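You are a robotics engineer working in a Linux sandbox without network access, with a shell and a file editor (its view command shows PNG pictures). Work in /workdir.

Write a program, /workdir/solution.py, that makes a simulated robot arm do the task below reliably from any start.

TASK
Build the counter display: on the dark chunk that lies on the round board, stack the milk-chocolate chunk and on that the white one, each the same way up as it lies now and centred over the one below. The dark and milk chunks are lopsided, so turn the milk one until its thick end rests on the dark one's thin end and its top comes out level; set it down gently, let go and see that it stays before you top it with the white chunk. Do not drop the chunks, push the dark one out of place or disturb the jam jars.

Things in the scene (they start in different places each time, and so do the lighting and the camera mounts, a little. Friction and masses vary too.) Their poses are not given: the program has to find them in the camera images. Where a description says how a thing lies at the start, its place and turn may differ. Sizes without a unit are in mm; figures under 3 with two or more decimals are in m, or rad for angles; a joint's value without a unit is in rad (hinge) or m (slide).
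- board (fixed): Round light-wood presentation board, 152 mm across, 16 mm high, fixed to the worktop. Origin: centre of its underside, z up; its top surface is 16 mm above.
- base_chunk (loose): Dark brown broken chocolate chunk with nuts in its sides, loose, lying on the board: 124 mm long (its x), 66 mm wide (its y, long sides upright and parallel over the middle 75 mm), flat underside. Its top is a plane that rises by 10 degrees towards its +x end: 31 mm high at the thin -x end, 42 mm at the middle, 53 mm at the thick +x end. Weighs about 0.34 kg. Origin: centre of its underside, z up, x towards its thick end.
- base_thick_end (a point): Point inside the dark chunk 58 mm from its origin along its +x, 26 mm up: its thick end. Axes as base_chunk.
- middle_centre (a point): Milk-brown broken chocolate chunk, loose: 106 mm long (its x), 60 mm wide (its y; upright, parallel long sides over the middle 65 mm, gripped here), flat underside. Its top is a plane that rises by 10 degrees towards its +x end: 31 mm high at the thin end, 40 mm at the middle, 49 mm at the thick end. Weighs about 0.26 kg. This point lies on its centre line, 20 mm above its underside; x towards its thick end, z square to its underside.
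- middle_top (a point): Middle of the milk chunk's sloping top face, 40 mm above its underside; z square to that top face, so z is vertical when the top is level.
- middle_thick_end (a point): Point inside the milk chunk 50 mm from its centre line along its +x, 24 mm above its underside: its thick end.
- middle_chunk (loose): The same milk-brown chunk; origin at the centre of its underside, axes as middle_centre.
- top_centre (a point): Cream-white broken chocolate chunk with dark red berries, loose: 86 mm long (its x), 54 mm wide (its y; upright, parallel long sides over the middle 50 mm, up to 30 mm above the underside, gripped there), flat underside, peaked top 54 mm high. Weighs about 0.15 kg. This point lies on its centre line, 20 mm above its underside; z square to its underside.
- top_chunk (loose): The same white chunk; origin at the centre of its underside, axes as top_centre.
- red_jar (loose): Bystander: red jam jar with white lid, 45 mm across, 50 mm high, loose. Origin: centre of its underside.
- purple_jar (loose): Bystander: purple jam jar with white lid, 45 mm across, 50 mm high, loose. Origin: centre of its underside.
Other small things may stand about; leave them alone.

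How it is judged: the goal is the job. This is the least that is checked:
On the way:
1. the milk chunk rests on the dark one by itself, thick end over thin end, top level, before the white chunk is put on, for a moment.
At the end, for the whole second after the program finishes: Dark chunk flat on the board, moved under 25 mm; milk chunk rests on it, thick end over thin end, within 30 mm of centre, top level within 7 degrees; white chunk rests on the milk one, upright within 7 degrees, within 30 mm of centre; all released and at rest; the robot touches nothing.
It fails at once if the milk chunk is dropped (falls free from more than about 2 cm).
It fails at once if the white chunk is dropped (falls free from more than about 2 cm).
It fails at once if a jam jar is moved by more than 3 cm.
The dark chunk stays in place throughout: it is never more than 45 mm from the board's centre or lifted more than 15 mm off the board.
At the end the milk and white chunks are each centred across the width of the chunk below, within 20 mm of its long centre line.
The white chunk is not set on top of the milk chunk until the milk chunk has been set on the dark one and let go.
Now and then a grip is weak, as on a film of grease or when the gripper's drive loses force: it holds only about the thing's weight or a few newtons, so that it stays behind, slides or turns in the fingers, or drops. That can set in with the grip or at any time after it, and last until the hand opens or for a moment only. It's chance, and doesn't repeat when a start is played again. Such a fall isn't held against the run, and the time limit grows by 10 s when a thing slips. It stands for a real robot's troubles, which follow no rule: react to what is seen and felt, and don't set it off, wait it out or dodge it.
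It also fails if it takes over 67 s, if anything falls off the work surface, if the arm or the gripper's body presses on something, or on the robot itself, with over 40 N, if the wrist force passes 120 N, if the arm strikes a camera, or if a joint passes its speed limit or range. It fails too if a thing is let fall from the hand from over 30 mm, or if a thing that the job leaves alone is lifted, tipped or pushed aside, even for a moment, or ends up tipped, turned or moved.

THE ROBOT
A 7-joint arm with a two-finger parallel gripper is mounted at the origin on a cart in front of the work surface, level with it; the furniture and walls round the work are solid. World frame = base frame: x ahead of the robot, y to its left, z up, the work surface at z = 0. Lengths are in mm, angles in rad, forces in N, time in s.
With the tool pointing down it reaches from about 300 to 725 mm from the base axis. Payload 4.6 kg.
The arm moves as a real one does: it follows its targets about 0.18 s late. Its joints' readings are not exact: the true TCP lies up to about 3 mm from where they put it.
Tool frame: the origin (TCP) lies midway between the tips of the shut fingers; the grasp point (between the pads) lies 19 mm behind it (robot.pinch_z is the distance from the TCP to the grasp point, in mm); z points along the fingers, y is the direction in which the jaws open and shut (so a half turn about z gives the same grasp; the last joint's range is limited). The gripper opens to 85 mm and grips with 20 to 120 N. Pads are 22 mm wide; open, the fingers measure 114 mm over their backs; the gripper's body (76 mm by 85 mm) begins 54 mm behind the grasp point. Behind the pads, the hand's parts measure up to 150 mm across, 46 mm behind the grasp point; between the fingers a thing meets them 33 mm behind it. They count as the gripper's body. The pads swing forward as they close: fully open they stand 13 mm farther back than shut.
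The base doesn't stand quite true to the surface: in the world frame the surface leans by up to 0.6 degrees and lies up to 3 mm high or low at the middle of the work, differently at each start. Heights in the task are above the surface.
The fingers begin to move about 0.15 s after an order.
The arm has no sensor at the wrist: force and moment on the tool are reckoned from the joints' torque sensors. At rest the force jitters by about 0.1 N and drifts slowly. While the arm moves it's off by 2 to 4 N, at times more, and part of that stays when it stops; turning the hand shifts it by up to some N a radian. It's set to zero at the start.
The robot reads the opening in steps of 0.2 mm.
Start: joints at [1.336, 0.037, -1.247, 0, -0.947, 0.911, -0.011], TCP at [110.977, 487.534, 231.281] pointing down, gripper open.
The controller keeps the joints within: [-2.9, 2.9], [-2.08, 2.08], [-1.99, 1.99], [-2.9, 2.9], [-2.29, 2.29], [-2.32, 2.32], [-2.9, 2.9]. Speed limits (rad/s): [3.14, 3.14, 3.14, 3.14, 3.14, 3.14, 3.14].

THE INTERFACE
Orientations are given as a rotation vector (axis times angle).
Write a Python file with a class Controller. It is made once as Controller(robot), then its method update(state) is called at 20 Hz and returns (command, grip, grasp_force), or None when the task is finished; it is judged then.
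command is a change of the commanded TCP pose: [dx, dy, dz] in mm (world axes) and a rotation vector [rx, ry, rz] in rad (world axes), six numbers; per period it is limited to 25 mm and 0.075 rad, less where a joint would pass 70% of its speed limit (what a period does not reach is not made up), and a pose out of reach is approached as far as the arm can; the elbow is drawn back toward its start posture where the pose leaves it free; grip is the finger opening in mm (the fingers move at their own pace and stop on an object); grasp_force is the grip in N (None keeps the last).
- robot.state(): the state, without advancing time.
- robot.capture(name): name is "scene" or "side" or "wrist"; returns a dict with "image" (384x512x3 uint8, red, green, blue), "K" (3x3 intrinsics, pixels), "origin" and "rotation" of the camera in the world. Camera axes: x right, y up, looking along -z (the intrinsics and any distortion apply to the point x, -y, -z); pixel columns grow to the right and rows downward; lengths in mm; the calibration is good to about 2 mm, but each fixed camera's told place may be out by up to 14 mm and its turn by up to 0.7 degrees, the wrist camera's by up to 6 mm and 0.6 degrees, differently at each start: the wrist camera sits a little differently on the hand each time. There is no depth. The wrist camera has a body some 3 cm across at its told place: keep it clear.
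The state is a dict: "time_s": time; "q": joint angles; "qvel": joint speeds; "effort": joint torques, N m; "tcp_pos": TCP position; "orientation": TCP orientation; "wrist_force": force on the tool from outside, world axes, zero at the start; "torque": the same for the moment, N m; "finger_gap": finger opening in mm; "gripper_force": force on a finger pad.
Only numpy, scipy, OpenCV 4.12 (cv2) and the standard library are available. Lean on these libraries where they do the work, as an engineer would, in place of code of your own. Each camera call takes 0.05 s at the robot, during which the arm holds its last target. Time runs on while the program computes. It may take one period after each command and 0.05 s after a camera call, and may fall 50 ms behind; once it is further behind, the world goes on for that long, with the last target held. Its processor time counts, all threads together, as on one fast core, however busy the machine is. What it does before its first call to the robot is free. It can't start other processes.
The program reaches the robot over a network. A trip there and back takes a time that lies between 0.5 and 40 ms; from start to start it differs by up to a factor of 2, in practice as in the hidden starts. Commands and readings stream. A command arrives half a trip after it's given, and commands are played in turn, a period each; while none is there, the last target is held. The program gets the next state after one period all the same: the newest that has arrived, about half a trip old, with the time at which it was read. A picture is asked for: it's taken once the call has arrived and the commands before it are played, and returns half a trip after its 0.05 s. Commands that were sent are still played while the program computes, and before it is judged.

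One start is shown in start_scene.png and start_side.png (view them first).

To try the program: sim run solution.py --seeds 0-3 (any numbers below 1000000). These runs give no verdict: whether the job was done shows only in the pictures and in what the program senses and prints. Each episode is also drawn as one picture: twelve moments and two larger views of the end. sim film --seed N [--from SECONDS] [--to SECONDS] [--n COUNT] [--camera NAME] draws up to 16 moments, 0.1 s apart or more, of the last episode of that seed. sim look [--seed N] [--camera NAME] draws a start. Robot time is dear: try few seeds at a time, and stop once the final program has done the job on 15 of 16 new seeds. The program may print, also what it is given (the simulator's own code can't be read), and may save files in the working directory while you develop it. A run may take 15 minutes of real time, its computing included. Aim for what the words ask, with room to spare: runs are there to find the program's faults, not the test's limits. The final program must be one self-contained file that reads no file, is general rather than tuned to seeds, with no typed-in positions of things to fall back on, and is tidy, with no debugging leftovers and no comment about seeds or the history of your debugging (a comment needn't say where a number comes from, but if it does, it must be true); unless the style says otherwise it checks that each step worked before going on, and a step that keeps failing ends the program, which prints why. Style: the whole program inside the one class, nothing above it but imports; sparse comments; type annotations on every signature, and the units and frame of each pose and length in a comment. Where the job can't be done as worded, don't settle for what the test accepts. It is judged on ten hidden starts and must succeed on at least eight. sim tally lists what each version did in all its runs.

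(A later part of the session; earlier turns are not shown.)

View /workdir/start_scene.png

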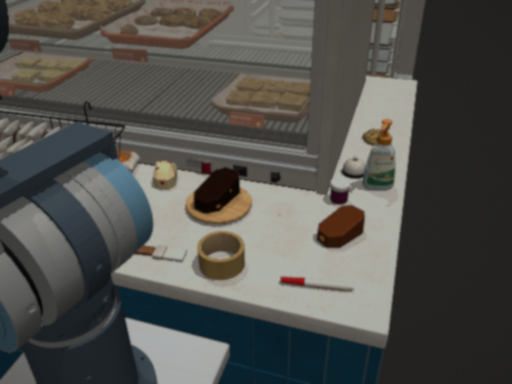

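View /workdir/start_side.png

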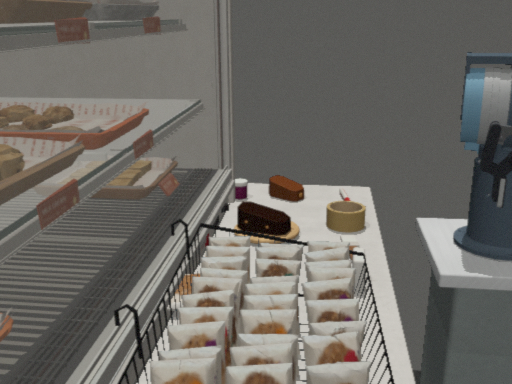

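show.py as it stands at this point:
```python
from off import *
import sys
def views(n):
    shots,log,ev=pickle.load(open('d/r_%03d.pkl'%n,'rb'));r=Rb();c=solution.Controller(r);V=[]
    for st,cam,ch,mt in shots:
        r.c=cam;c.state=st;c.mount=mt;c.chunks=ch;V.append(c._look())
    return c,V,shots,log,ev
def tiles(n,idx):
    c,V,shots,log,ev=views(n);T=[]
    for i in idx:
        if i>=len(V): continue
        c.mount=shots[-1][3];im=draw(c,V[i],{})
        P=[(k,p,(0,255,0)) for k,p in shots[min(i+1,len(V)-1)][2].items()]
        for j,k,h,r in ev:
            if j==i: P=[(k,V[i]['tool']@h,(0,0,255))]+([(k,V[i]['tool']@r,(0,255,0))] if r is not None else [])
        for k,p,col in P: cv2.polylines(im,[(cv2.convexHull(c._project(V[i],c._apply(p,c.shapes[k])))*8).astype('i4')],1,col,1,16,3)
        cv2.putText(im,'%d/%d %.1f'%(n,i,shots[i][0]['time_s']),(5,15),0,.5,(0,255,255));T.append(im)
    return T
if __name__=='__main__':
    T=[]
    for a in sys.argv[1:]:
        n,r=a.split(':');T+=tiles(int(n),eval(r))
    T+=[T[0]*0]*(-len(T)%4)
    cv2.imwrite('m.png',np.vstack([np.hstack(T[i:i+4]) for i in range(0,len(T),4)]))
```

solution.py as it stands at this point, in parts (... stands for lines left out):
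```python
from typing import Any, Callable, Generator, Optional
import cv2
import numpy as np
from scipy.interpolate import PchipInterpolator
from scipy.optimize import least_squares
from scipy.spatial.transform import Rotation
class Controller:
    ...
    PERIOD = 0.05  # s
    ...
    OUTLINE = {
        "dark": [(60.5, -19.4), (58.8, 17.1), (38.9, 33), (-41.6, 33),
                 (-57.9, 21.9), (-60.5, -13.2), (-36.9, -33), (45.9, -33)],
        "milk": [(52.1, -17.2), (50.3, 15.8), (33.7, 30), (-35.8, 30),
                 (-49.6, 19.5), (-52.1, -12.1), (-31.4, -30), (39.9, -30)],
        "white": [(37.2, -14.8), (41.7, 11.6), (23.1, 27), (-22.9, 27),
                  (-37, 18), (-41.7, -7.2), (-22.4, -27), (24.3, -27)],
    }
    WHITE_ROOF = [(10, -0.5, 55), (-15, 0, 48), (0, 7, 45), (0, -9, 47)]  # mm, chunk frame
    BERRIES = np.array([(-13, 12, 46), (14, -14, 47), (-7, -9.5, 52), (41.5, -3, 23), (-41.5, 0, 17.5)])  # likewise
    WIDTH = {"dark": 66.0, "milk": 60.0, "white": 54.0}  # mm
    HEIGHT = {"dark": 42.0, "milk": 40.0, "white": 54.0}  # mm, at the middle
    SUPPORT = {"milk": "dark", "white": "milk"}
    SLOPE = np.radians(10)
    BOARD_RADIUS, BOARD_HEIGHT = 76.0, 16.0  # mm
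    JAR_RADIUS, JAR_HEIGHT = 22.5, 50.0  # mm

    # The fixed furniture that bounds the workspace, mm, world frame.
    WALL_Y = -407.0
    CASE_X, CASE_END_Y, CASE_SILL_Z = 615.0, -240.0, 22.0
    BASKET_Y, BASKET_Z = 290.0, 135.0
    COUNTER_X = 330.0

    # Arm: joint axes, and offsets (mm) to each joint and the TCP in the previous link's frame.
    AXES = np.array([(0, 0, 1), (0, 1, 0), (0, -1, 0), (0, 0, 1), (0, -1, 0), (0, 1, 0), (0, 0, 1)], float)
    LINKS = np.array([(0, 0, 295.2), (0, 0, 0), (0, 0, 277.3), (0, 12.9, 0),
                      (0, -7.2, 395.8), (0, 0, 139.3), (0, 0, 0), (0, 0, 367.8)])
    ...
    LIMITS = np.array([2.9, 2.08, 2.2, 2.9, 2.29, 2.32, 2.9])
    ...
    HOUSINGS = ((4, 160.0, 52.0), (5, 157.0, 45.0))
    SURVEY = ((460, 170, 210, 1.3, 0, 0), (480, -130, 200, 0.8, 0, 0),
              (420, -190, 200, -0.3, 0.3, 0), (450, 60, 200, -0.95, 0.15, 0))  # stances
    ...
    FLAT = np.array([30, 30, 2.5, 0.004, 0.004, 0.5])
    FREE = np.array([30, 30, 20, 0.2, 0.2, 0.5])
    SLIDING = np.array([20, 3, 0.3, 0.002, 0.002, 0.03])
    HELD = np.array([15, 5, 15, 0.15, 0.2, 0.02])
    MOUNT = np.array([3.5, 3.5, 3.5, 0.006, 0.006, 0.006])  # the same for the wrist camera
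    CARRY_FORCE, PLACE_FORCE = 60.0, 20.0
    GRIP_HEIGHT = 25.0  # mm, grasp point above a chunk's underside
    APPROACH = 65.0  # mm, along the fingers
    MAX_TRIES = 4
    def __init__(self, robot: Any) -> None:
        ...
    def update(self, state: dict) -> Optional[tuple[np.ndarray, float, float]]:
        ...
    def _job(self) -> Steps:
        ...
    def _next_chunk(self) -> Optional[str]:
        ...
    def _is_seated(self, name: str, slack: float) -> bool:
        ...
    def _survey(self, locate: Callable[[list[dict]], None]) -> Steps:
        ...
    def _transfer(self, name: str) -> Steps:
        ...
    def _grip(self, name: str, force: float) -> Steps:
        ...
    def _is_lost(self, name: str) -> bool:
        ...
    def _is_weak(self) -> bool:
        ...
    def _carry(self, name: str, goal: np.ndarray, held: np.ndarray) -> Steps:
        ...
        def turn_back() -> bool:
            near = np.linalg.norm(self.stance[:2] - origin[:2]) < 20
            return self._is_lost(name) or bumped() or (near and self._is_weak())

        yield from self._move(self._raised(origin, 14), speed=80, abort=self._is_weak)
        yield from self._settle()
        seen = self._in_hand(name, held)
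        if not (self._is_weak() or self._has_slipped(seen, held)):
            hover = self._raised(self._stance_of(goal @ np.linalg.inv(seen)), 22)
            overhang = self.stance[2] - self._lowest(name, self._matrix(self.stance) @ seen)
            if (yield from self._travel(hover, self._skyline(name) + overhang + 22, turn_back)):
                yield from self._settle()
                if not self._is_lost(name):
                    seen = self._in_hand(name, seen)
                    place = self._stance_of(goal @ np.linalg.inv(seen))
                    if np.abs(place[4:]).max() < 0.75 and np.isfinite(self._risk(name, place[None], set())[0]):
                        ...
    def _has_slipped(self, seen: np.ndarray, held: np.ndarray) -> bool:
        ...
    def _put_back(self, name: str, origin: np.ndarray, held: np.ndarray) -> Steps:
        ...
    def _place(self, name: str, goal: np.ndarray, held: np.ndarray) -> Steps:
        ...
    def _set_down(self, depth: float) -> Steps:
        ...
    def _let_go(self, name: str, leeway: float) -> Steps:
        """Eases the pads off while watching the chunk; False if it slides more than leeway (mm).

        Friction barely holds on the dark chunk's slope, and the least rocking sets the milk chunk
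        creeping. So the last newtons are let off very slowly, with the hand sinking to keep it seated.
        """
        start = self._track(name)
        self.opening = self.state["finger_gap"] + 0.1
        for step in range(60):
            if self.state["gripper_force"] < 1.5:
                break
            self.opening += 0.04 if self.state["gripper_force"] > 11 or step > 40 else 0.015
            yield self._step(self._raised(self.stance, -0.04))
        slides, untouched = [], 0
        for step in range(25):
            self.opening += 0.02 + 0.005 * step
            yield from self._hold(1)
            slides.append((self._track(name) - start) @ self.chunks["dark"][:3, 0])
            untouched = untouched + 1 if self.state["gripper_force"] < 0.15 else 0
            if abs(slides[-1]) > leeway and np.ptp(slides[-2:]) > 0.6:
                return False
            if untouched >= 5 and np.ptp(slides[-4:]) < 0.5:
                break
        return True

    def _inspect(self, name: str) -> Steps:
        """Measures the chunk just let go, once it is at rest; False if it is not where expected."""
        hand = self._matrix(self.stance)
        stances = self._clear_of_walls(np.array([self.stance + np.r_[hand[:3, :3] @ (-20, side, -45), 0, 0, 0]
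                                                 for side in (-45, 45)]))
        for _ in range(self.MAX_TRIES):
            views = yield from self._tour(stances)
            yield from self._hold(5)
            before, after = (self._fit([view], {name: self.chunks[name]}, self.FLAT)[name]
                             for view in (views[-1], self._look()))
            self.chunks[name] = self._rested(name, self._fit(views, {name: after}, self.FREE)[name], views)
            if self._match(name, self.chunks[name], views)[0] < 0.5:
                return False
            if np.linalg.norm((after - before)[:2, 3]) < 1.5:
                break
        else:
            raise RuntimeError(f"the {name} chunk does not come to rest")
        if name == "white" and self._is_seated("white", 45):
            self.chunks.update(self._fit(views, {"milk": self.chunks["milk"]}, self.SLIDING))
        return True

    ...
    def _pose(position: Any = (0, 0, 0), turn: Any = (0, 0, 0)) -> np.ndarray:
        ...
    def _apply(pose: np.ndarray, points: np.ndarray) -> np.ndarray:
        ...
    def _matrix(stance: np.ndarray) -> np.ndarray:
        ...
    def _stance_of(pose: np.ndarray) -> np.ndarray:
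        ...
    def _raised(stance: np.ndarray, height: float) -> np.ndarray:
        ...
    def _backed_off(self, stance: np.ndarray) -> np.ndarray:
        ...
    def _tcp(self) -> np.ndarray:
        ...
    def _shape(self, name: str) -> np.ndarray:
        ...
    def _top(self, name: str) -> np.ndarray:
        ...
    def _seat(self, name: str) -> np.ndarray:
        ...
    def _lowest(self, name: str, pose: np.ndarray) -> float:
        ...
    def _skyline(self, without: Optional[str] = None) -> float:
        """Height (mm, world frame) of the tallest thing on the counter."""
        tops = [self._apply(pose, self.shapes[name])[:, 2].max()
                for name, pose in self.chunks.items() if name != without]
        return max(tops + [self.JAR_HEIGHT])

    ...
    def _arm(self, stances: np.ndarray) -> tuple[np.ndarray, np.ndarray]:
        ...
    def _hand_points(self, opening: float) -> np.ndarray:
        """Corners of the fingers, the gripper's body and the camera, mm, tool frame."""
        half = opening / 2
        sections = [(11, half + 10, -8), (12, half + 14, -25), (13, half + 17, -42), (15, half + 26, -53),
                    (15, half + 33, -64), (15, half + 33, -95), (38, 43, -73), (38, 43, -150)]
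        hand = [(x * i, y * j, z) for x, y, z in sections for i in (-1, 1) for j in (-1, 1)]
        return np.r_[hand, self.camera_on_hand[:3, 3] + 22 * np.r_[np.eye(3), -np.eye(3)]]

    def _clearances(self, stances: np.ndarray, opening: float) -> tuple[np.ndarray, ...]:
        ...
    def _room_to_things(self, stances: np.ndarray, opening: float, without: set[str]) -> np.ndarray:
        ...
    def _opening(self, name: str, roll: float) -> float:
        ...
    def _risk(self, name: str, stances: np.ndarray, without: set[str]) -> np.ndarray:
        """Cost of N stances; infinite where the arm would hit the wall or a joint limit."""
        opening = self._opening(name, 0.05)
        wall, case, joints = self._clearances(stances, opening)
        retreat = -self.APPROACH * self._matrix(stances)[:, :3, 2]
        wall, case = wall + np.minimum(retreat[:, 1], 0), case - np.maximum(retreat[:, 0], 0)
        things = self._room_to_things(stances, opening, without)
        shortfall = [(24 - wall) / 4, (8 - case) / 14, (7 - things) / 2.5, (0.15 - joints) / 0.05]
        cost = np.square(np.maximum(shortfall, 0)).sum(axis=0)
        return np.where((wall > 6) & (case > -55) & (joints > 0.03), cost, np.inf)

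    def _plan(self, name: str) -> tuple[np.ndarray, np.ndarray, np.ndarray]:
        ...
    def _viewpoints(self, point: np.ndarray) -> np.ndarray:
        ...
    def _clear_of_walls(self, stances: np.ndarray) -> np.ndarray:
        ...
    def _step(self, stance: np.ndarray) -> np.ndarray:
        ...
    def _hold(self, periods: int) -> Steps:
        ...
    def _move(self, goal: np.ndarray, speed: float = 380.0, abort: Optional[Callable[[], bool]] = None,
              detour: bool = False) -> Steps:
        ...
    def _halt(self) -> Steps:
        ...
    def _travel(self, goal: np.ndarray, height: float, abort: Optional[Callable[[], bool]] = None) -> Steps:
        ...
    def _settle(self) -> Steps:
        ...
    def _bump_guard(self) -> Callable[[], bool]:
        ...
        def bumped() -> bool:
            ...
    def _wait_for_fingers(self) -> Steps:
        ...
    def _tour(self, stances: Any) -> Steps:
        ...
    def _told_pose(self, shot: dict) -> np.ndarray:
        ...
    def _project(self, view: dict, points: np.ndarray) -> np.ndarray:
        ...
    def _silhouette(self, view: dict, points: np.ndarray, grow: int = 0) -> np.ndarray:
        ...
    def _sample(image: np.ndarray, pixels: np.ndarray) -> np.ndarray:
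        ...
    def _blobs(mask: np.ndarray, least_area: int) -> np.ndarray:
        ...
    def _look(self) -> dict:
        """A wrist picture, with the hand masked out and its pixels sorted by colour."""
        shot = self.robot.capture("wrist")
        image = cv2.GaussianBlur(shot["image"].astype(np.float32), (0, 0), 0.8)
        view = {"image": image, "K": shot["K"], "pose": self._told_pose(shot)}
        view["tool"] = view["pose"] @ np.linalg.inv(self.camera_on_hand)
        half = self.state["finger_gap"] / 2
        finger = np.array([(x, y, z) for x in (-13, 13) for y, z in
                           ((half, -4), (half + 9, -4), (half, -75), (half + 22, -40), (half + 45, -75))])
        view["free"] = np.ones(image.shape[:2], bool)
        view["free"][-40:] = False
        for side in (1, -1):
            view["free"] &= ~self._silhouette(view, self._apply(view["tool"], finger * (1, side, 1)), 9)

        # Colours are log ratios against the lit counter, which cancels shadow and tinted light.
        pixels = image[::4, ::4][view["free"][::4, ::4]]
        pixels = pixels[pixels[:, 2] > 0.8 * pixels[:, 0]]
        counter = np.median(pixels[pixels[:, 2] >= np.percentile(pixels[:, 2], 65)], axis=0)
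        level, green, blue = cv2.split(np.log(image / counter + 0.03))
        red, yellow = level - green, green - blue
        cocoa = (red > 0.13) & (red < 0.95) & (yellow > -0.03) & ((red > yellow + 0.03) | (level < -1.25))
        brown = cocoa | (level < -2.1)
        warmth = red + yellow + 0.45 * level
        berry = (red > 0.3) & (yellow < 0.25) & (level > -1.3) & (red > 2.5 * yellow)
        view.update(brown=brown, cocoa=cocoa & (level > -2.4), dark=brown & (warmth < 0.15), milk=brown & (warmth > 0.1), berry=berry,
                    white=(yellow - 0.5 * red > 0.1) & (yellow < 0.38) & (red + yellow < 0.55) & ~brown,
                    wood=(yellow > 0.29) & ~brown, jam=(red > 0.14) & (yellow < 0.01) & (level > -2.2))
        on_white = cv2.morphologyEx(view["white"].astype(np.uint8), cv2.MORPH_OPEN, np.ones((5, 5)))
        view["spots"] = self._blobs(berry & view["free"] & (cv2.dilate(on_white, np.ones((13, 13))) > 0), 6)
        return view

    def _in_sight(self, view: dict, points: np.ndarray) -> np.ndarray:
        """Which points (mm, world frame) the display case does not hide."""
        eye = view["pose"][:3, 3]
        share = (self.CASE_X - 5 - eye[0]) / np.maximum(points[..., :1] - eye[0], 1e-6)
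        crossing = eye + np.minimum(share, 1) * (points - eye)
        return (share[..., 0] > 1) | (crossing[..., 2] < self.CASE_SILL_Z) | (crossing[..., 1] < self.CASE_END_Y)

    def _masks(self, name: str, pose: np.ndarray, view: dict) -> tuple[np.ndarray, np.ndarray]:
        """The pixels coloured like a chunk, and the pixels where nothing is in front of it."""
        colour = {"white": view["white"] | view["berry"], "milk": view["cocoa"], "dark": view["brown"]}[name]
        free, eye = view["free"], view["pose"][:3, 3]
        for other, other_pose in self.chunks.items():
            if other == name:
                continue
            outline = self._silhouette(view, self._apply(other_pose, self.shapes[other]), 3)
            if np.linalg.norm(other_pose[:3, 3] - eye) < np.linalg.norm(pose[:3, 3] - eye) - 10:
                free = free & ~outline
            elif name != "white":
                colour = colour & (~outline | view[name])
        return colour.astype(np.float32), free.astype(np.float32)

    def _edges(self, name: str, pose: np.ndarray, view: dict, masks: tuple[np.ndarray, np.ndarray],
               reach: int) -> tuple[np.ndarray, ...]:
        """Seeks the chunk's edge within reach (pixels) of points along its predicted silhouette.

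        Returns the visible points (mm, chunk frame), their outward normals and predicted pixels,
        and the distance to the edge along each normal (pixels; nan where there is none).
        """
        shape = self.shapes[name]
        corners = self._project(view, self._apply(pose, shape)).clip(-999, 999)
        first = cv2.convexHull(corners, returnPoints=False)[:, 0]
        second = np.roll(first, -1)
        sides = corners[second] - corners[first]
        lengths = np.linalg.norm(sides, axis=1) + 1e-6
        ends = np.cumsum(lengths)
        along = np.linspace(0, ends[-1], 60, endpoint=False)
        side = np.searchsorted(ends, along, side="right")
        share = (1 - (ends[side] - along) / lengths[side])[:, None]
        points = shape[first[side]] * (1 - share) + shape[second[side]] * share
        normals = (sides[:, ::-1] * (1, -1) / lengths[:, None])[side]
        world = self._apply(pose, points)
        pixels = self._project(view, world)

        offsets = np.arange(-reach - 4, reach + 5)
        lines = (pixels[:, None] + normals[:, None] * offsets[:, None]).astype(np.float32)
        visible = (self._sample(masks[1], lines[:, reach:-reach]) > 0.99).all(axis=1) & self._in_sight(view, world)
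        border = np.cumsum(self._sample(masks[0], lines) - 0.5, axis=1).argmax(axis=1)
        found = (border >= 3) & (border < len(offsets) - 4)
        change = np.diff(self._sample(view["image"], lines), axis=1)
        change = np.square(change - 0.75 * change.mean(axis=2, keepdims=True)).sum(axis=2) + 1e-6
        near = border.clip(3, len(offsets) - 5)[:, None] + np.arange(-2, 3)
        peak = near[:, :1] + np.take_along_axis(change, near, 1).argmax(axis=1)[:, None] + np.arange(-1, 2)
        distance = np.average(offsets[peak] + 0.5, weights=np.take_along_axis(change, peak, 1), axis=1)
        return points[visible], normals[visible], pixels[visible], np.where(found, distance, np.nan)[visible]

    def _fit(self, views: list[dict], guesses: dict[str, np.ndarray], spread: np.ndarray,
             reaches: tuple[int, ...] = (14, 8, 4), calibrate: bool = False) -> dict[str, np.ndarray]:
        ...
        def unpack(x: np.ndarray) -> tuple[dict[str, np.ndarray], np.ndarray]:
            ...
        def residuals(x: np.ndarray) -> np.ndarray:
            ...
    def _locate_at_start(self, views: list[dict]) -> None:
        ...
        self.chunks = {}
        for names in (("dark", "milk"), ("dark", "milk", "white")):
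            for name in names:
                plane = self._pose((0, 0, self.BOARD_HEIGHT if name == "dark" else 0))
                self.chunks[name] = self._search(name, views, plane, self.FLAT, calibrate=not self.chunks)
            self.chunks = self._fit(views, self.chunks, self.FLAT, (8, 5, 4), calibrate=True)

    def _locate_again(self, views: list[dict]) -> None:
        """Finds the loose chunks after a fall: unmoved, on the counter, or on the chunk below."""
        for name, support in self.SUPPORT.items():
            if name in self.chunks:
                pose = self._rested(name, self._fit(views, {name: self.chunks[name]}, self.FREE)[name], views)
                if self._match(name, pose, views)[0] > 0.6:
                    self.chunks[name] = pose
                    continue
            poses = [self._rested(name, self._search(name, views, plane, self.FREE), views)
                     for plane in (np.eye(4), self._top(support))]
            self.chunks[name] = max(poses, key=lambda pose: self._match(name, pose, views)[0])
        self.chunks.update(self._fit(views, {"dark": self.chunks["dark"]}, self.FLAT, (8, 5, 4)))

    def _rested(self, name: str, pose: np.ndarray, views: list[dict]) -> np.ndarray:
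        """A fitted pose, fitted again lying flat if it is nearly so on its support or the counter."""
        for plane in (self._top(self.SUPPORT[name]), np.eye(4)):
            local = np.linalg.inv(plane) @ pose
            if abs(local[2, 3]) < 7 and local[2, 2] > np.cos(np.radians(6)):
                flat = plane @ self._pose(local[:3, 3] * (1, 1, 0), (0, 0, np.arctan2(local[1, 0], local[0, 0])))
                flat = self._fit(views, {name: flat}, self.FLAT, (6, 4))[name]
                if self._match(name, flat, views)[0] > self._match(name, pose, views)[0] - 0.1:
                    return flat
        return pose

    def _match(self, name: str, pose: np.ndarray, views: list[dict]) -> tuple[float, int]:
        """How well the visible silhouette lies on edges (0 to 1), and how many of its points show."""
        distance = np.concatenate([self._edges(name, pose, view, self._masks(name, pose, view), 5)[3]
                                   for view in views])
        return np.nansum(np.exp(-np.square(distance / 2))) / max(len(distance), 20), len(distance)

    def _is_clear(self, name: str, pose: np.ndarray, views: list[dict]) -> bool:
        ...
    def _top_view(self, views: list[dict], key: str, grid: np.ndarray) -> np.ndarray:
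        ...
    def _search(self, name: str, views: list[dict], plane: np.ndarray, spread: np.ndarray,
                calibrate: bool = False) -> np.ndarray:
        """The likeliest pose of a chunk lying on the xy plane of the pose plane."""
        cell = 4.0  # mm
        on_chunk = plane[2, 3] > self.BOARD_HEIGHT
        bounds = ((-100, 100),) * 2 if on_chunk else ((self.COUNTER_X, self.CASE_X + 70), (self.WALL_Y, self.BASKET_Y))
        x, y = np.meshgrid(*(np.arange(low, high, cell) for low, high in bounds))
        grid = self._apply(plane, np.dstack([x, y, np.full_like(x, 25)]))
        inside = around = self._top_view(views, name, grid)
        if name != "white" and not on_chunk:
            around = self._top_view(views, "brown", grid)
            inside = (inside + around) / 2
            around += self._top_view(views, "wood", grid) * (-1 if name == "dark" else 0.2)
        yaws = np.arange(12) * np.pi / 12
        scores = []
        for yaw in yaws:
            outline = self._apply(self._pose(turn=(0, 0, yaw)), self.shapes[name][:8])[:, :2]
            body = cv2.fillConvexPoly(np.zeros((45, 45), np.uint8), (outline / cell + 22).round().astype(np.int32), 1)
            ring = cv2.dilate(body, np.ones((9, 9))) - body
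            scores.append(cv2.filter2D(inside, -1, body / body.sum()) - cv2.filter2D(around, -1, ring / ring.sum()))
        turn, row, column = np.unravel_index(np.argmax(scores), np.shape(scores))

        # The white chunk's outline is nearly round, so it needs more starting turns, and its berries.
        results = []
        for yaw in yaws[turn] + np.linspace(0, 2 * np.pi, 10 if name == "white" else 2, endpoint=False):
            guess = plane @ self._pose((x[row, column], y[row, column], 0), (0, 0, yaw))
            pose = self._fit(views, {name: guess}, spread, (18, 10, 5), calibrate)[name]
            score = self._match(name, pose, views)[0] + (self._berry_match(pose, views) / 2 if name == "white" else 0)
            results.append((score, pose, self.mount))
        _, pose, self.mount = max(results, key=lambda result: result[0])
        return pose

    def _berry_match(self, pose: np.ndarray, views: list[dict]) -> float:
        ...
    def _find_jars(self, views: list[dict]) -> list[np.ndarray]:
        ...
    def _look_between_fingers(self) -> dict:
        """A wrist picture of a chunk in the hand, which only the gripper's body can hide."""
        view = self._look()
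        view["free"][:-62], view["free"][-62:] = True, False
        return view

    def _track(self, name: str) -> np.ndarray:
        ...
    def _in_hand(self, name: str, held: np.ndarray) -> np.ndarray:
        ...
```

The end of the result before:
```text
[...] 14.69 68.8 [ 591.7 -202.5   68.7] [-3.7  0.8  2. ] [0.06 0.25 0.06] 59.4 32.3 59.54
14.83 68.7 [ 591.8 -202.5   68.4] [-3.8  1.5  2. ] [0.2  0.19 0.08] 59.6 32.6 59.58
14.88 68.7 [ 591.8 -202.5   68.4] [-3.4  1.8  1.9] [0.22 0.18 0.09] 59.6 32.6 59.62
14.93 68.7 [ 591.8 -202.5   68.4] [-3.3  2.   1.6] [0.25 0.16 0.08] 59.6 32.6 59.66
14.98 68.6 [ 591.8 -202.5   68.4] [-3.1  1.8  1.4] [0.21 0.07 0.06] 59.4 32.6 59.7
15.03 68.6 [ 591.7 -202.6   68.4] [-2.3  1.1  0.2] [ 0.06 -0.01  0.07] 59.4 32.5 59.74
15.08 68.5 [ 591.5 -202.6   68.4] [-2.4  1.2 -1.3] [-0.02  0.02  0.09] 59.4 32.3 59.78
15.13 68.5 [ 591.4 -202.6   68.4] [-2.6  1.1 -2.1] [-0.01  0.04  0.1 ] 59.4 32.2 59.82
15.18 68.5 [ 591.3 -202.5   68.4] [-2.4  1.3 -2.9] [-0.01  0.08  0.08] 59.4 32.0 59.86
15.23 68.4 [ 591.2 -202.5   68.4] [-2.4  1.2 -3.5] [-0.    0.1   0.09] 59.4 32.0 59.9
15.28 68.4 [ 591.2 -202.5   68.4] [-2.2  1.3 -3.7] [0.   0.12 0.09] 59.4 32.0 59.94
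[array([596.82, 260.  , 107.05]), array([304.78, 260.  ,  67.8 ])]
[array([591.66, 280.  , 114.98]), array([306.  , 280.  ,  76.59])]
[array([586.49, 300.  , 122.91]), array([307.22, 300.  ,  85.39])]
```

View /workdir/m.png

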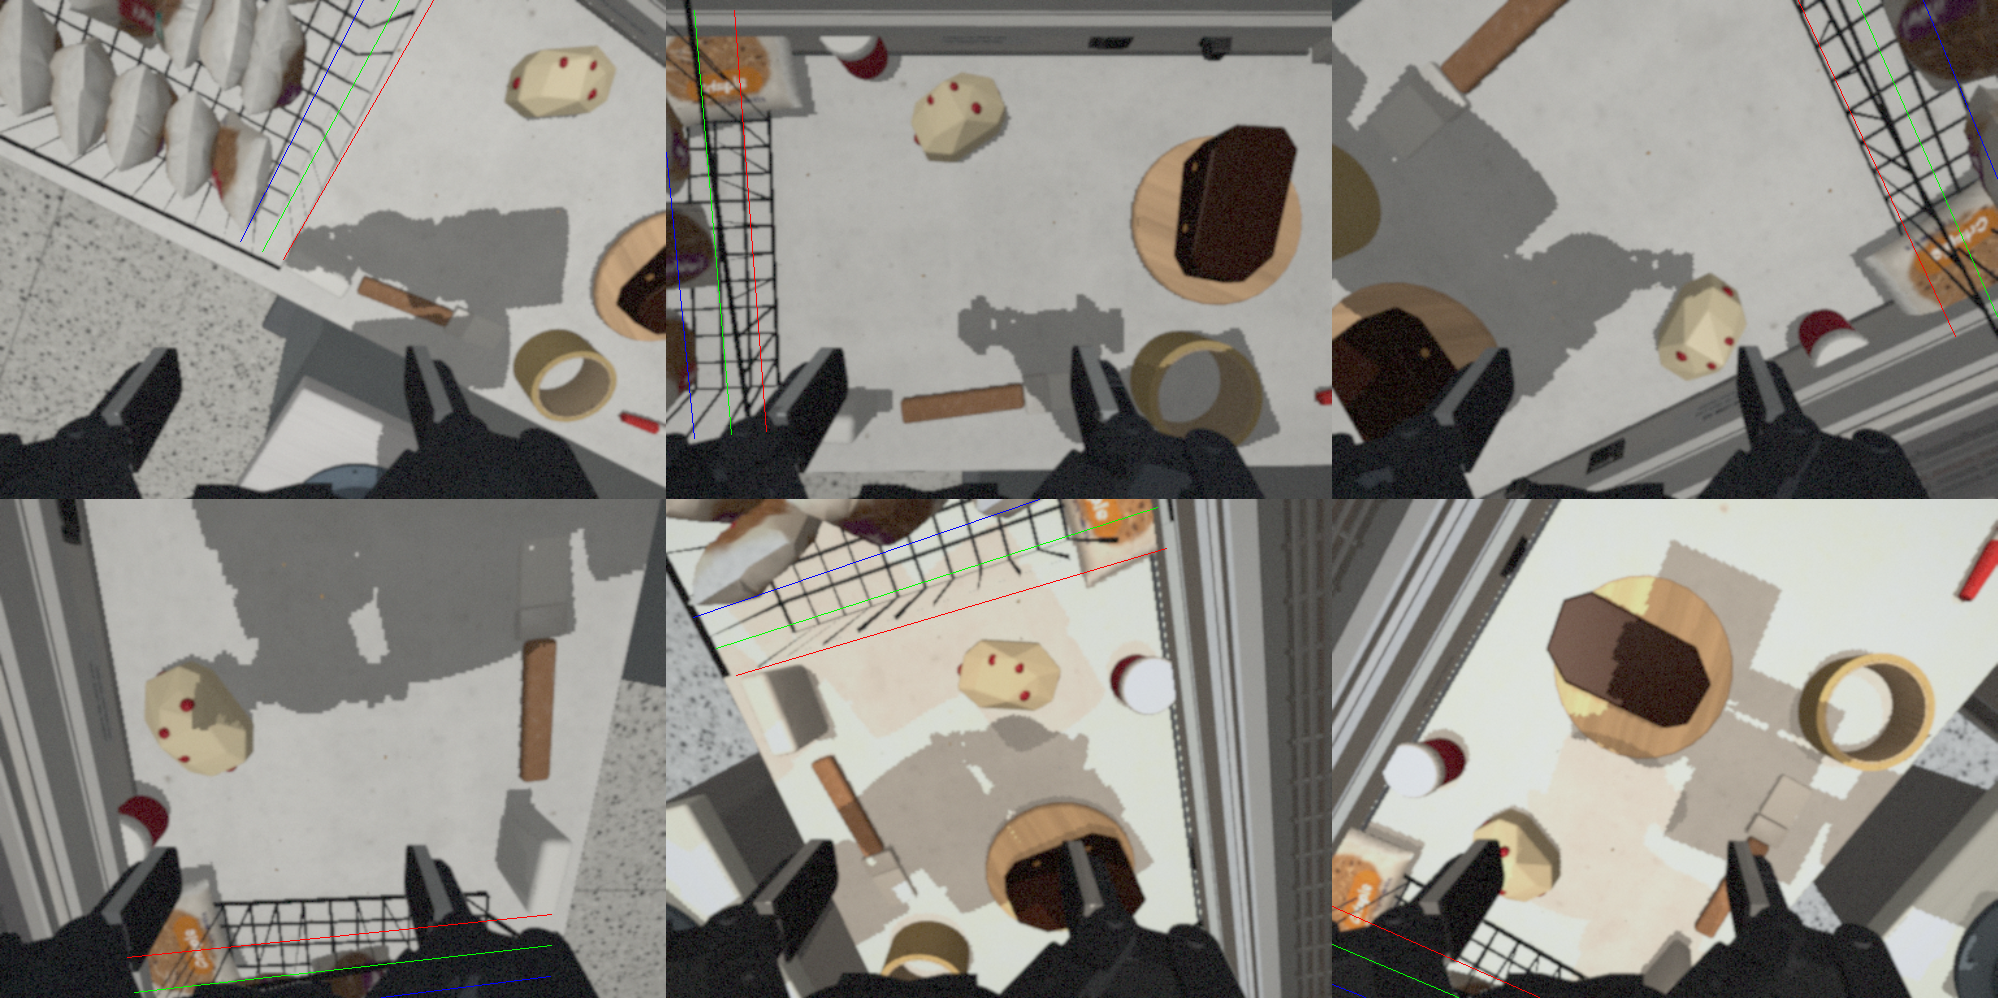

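```bash
cd /workdir; python3 - <<'E'
s=open('solution.py').read()
def rep(a,b):
    global s
    assert s.count(a)==1,a
    s=s.replace(a,b)
def cut(a,b,new):
    global s
    i=s.index(a);j=s.index(b,i);s=s[:i]+new+s[j:]
rep("BASKET_Y, BASKET_Z = 290.0, 135.0","BASKET_Y, BASKET_Z = 268.0, 125.0")
rep('''        half = opening / 2
''','''        half, knuckle = opening / 2, 75 - 0.13 * (85 - opening)
''')
rep('''(15, half + 26, -53),
                    (15, half + 33, -64), (15, half + 33, -95),''','''(15, knuckle - 8, -53),
                    (15, knuckle, -64), (15, knuckle, -90),''')
rep('''        things = self._room_to_things(stances, opening, without)
''','''        things = np.minimum(self._room_to_things(stances, opening, without),
                            self._room_to_things(stances + np.pad(retreat / 2, ((0, 0), (0, 3))), opening, without))
''')
rep("(case > -55) & (joints > 0.03)","(case > -55) & (things > -8) & (joints > 0.03)")
rep("self._risk(name, place[None], set())","self._risk(name, place[None], set(self.chunks))")
rep("if np.abs(place[4:]).max() < 0.75 and np.isfinite(self._risk(name, place[None], set(self.chunks))[0]):","risk = self._risk(name, place[None], set(self.chunks))[0]\n                    if np.abs(place[4:]).max() < 0.75 and np.isfinite(risk):")
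rep('''        return max(tops + [self.JAR_HEIGHT])''','''        by_basket = any(pose[1, 3] > self.BASKET_Y - 85 for pose in self.chunks.values())
        return max(tops + [self.BASKET_Z - 10 if by_basket else self.JAR_HEIGHT])''')
rep('''of the tallest thing on the counter."""''','''that the hand has to clear on the counter."""''')
rep("(self.WALL_Y, self.BASKET_Y))","(self.WALL_Y, self.BASKET_Y + 20))")
cut("    def _masks","    def _edges",'''    def _masks(self, name: str, pose: np.ndarray, view: dict) -> np.ndarray:
        """Three layers: pixels coloured like the chunk, where its upper edges show, where its foot does."""
        colour = {"white": view["white"] | view["berry"], "milk": view["cocoa"], "dark": view["brown"]}[name]
        upper = foot = view["free"]
        eye = view["pose"][:3, 3]
        for other, other_pose in self.chunks.items():
            if other == name:
                continue
            outline = self._silhouette(view, self._apply(other_pose, self.shapes[other]), 3)
            if np.linalg.norm(other_pose[:3, 3] - eye) < np.linalg.norm(pose[:3, 3] - eye) - 10:
                upper, foot = upper & ~outline, foot & ~outline
            elif "white" not in (name, other):
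                # From afar, the shaded sides of the two brown chunks look alike.
                colour = colour & (~outline | view[name])
                foot = foot if view["close"] else foot & ~outline
        return np.dstack([colour, upper, foot]).astype(np.float32)

''')
rep("view: dict, masks: tuple[np.ndarray, np.ndarray],\n               reach: int)","view: dict, masks: np.ndarray,\n               reach: int)")
rep('''        visible = (self._sample(masks[1], lines[:, reach:-reach]) > 0.99).all(axis=1) & self._in_sight(view, world)
        border = np.cumsum(self._sample(masks[0], lines) - 0.5, axis=1).argmax(axis=1)''','''        colour, upper, foot = np.moveaxis(self._sample(masks, lines), 2, 0)
        visible = np.where(points[:, 2:] > 25, upper, foot)[:, reach:-reach].min(axis=1) > 0.99
        visible &= self._in_sight(view, world)
        border = np.cumsum(colour - 0.5, axis=1).argmax(axis=1)''')
rep('''"pose": self._told_pose(shot)}''','''"pose": self._told_pose(shot), "close": False}''')
rep('''view["free"][:-62], view["free"][-62:] = True, False''','''view["free"][:-62], view["free"][-62:], view["close"] = True, False, True''')
rep('''        for step in range(25):
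            self.opening += 0.02 + 0.005 * step''','''        for step in range(30):
            self.opening += 0.02 + 0.008 * step''')
rep('''            self.chunks[name] = self._rested(name, self._fit(views, {name: after}, self.FREE)[name], views)
''','''            self.chunks[name] = self._refit(name, after, views)
''')
cut("    def _locate_again","    def _match",'''    def _locate_again(self, views: list[dict]) -> None:
        """Finds the loose chunks after a fall: unmoved, on the counter, or on the chunk below."""
        for name, support in self.SUPPORT.items():
            poses = [self._refit(name, self.chunks.pop(name, self._seat(name)), views)]
            if self._match(name, poses[0], views)[0] < 0.65:
                poses += [self._refit(name, self._search(name, views, plane, self.FREE), views)
                          for plane in (np.eye(4), self._top(support))]
            self.chunks[name] = max(poses, key=lambda pose: self._match(name, pose, views)[0])
        self.chunks.update(self._fit(views, {"dark": self.chunks["dark"]}, self.FLAT, (8, 5, 4)))

    def _refit(self, name: str, guess: np.ndarray, views: list[dict]) -> np.ndarray:
        """Fits a chunk near a guess, preferring that it lies flat on its support or on the counter."""
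        poses = [self._fit(views, {name: guess}, self.FREE)[name]]
        scores = [self._match(name, poses[0], views)[0] - 0.1]
        for plane in (self._top(self.SUPPORT[name]), np.eye(4)):
            for local in np.linalg.inv(plane) @ np.array([guess, poses[0]]):
                if abs(local[2, 3]) < 9 and local[2, 2] > np.cos(np.radians(9)):
                    flat = plane @ self._pose(local[:3, 3] * (1, 1, 0), (0, 0, np.arctan2(local[1, 0], local[0, 0])))
                    poses.append(self._fit(views, {name: flat}, self.FLAT, (8, 4))[name])
                    scores.append(self._match(name, poses[-1], views)[0])
        return poses[np.argmax(scores)]

''')
rep("return np.nansum(np.exp(-np.square(distance / 2))) / max(len(distance), 20), len(distance)","return np.nansum(np.exp(-np.square(distance / 2))) / max(len(distance), 30), len(distance)")
open('solution.py','w').write(s)
E
cat > insp.py <<'E'
from show import *
for n in map(int,sys.argv[1:]):
  c,V,shots,log,ev=views(n);T=[s[0]['time_s'] for s in shots];G=[s[0]['finger_gap'] for s in shots]
  for i in range(5,len(V)-2):
    if G[i]>80 and G[i-1]<70:
      c.chunks=dict(shots[i][2]);c.mount=shots[i][3];k='white' if c.chunks['white'][2,3]>50 else 'milk';t=time.time()
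      p=c._refit(k,c.chunks[k],V[i:i+2]);print(n,k,np.round(c._match(k,p,V[i:i+2]),2),desc(np.linalg.inv(c._seat(k))@p),round(time.time()-t,2))
  if n==25:
    c.chunks.pop('milk');t=time.time();c._locate_again(V[35:39]);print(time.time()-t,[(k,desc(p),np.round(c._match(k,p,V[35:39]),2)) for k,p in c.chunks.items()])
E
python3 insp.py 22 23 24 25 26 27 28 29; python3 off.py | grep plan
```

```text
22 milk [ 0.83 75.  ] [-0.8  0.2  0.5  0.5 -0.   0. ] 0.09
22 white [  0.88 116.  ] [  -1.2   -0.4   -1.3 -179.2    0.    -0. ] 0.08
23 milk [ 0.82 72.  ] [-0.8  0.3  0.4  0.6 -0.   0. ] 0.07
23 white [  0.71 117.  ] [  -0.3   -0.5   -1.8 -179.4   -0.    -0.1] 0.07
24 milk [ 0.9 58. ] [-0.6 -1.1  0.8  0.6 -0.   0. ] 0.07
24 white [  0.78 120.  ] [  -0.6   -0.1   -0.6 -179.1   -0.1    0. ] 0.06
25 milk [ 0.87 44.  ] [-0.2  1.2  1.3 -0.6 -0.   0. ] 0.08
0.24582457542419434 [('dark', array([ 590.6, -201.6,   15. ,   32.6,    0. ,    0. ]), array([ 0.93, 33.  ])), ('milk', array([ 596.6, -199.4,   59. , -148.7,   10. ,   -0.2]), array([ 0.85, 37.  ])), ('white', array([ 402.2,  142.8,   -1.5, -137.1,   -0. ,   -0. ]), array([  0.86, 139.  ]))]
26 milk [ 0.71 76.  ] [ 0.1 -0.2  0.7 -0.1 -0.1  0. ] 0.08
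26 white [  0.83 120.  ] [  -1.     0.1   -1.2 -179.3   -0.     0. ] 0.06
27 milk [  0.87 113.  ] [  83.8 -125.   -44.8 -164.9    9.7    2.6] 0.05
27 milk [ 0.81 76.  ] [ 0.1 -1.1  0.4  0.2 -0.1  0. ] 0.05
27 white [  0.89 120.  ] [   0.7   -0.4   -0.4 -178.8    0.    -0. ] 0.06
28 milk [ 0.84 79.  ] [ 1.5 -0.8 -0.5  0.2 -0.   0. ] 0.05
28 white [  0.87 120.  ] [ 1.2  0.4 -0.6  0.8 -0.   0.1] 0.05
29 milk [ 0.72 82.  ] [ 0.9 -1.1  0.7  0.3 -0.   0. ] 0.05
29 white [  0.84 117.  ] [   0.4   -0.4   -0.5 -179.2   -0.     0. ] 0.05
   plan milk [[487.0, 105.0, 6.0, -68.0, 0.0, -0.0], [501.0, -145.0, 64.0, -168.0, -10.0, 0.0]] [[331.0, 86.7], [51.3, 81.3], [0.6, 0.4]] [47.94] 0.19
   plan white [[488.0, -333.0, 9.0, 3.0, -0.0, -18.0], [500.0, -151.0, 108.0, 12.0, 0.0, -18.0]] [[22.3, 203.0], [21.3, 15.7], [0.6, 0.6]] [23.9] 0.31
   plan milk [[448.0, -292.0, 7.0, 73.0, -12.0, -0.0], [498.0, 1.0, 66.0, 9.0, -2.0, -0.0]] [[26.1, 250.4], [86.1, 4.2], [0.6, 0.7]] [59.39] 0.19
   plan white [[492.0, 212.0, 9.0, 162.0, 12.0, -15.0], [504.0, -3.0, 110.0, 9.0, 12.0, -15.0]] [[298.2, 323.3], [31.0, 40.1], [0.1, 0.4]] [4.46] 0.3
   plan milk [[430.0, -275.0, 6.0, -133.0, 6.0, 6.0], [591.0, -204.0, 65.0, -147.0, -4.0, 6.0]] [[25.6, 58.9], [120.9, -22.0], [0.5, 0.7]] [30.68] 0.2
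   plan white [[404.0, 143.0, 7.0, -137.0, -6.0, 3.0], [592.0, -202.0, 105.0, -147.0, -6.0, 3.0]] [[349.2, 38.3], [156.9, -23.4], [0.2, 0.7]] [62.52] 0.3
   plan milk [[475.0, 117.0, 6.0, -133.0, 0.0, 0.0], [479.0, -46.0, 65.0, -138.0, -10.0, 0.0]] [[340.8, 154.2], [59.9, 83.7], [0.3, 0.4]] [35.87] 0.21
   plan white [[605.0, -208.0, 9.0, -152.0, -18.0, 6.0], [483.0, -45.0, 109.0, -138.0, -18.0, 6.0]] [[23.5, 149.8], [-18.4, 92.8], [0.6, 0.3]] [14.] 0.31
   plan milk [[537.0, -291.0, 11.0, -49.0, 12.0, -3.0], [484.0, 40.0, 69.0, 133.0, 2.0, -3.0]] [[24.8, 254.7], [18.0, 68.2], [0.7, 0.6]] [25.18] 0.19
   plan white [[623.0, 141.0, 12.0, -148.0, -18.0, 0.0], [480.0, 42.0, 110.0, -47.0, -18.0, 0.0]] [[299.2, 188.7], [-42.6, 32.2], [0.3, 0.9]] [7.23] 0.32
   plan milk [[478.0, -274.0, 8.0, -16.0, 18.0, -3.0], [449.0, -112.0, 66.0, -167.0, 8.0, -3.0]] [[27.0, 124.2], [85.0, 98.0], [0.3, 0.2]] [22.62] 0.23
   plan white [[548.0, 23.0, 8.0, 8.0, 18.0, 0.0], [459.0, -111.0, 107.0, 13.0, 18.0, -0.0]] [[246.1, 111.3], [7.4, 95.5], [0.3, 0.3]] [26.43] 0.32
   plan milk [[486.0, 123.0, 10.0, -29.0, -6.0, 0.0], [499.0, -33.0, 68.0, -169.0, -16.0, -0.0]] [[324.8, 189.5], [27.1, 92.2], [0.7, 0.1]] [21.67] 0.18
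   plan white [[611.0, -175.0, 11.0, -21.0, 24.0, 3.0], [494.0, -33.0, 112.0, 11.0, 24.0, 3.0]] [[105.8, 160.7], [-24.1, 76.6], [0.4, 0.2]] [40.68] 0.34
```

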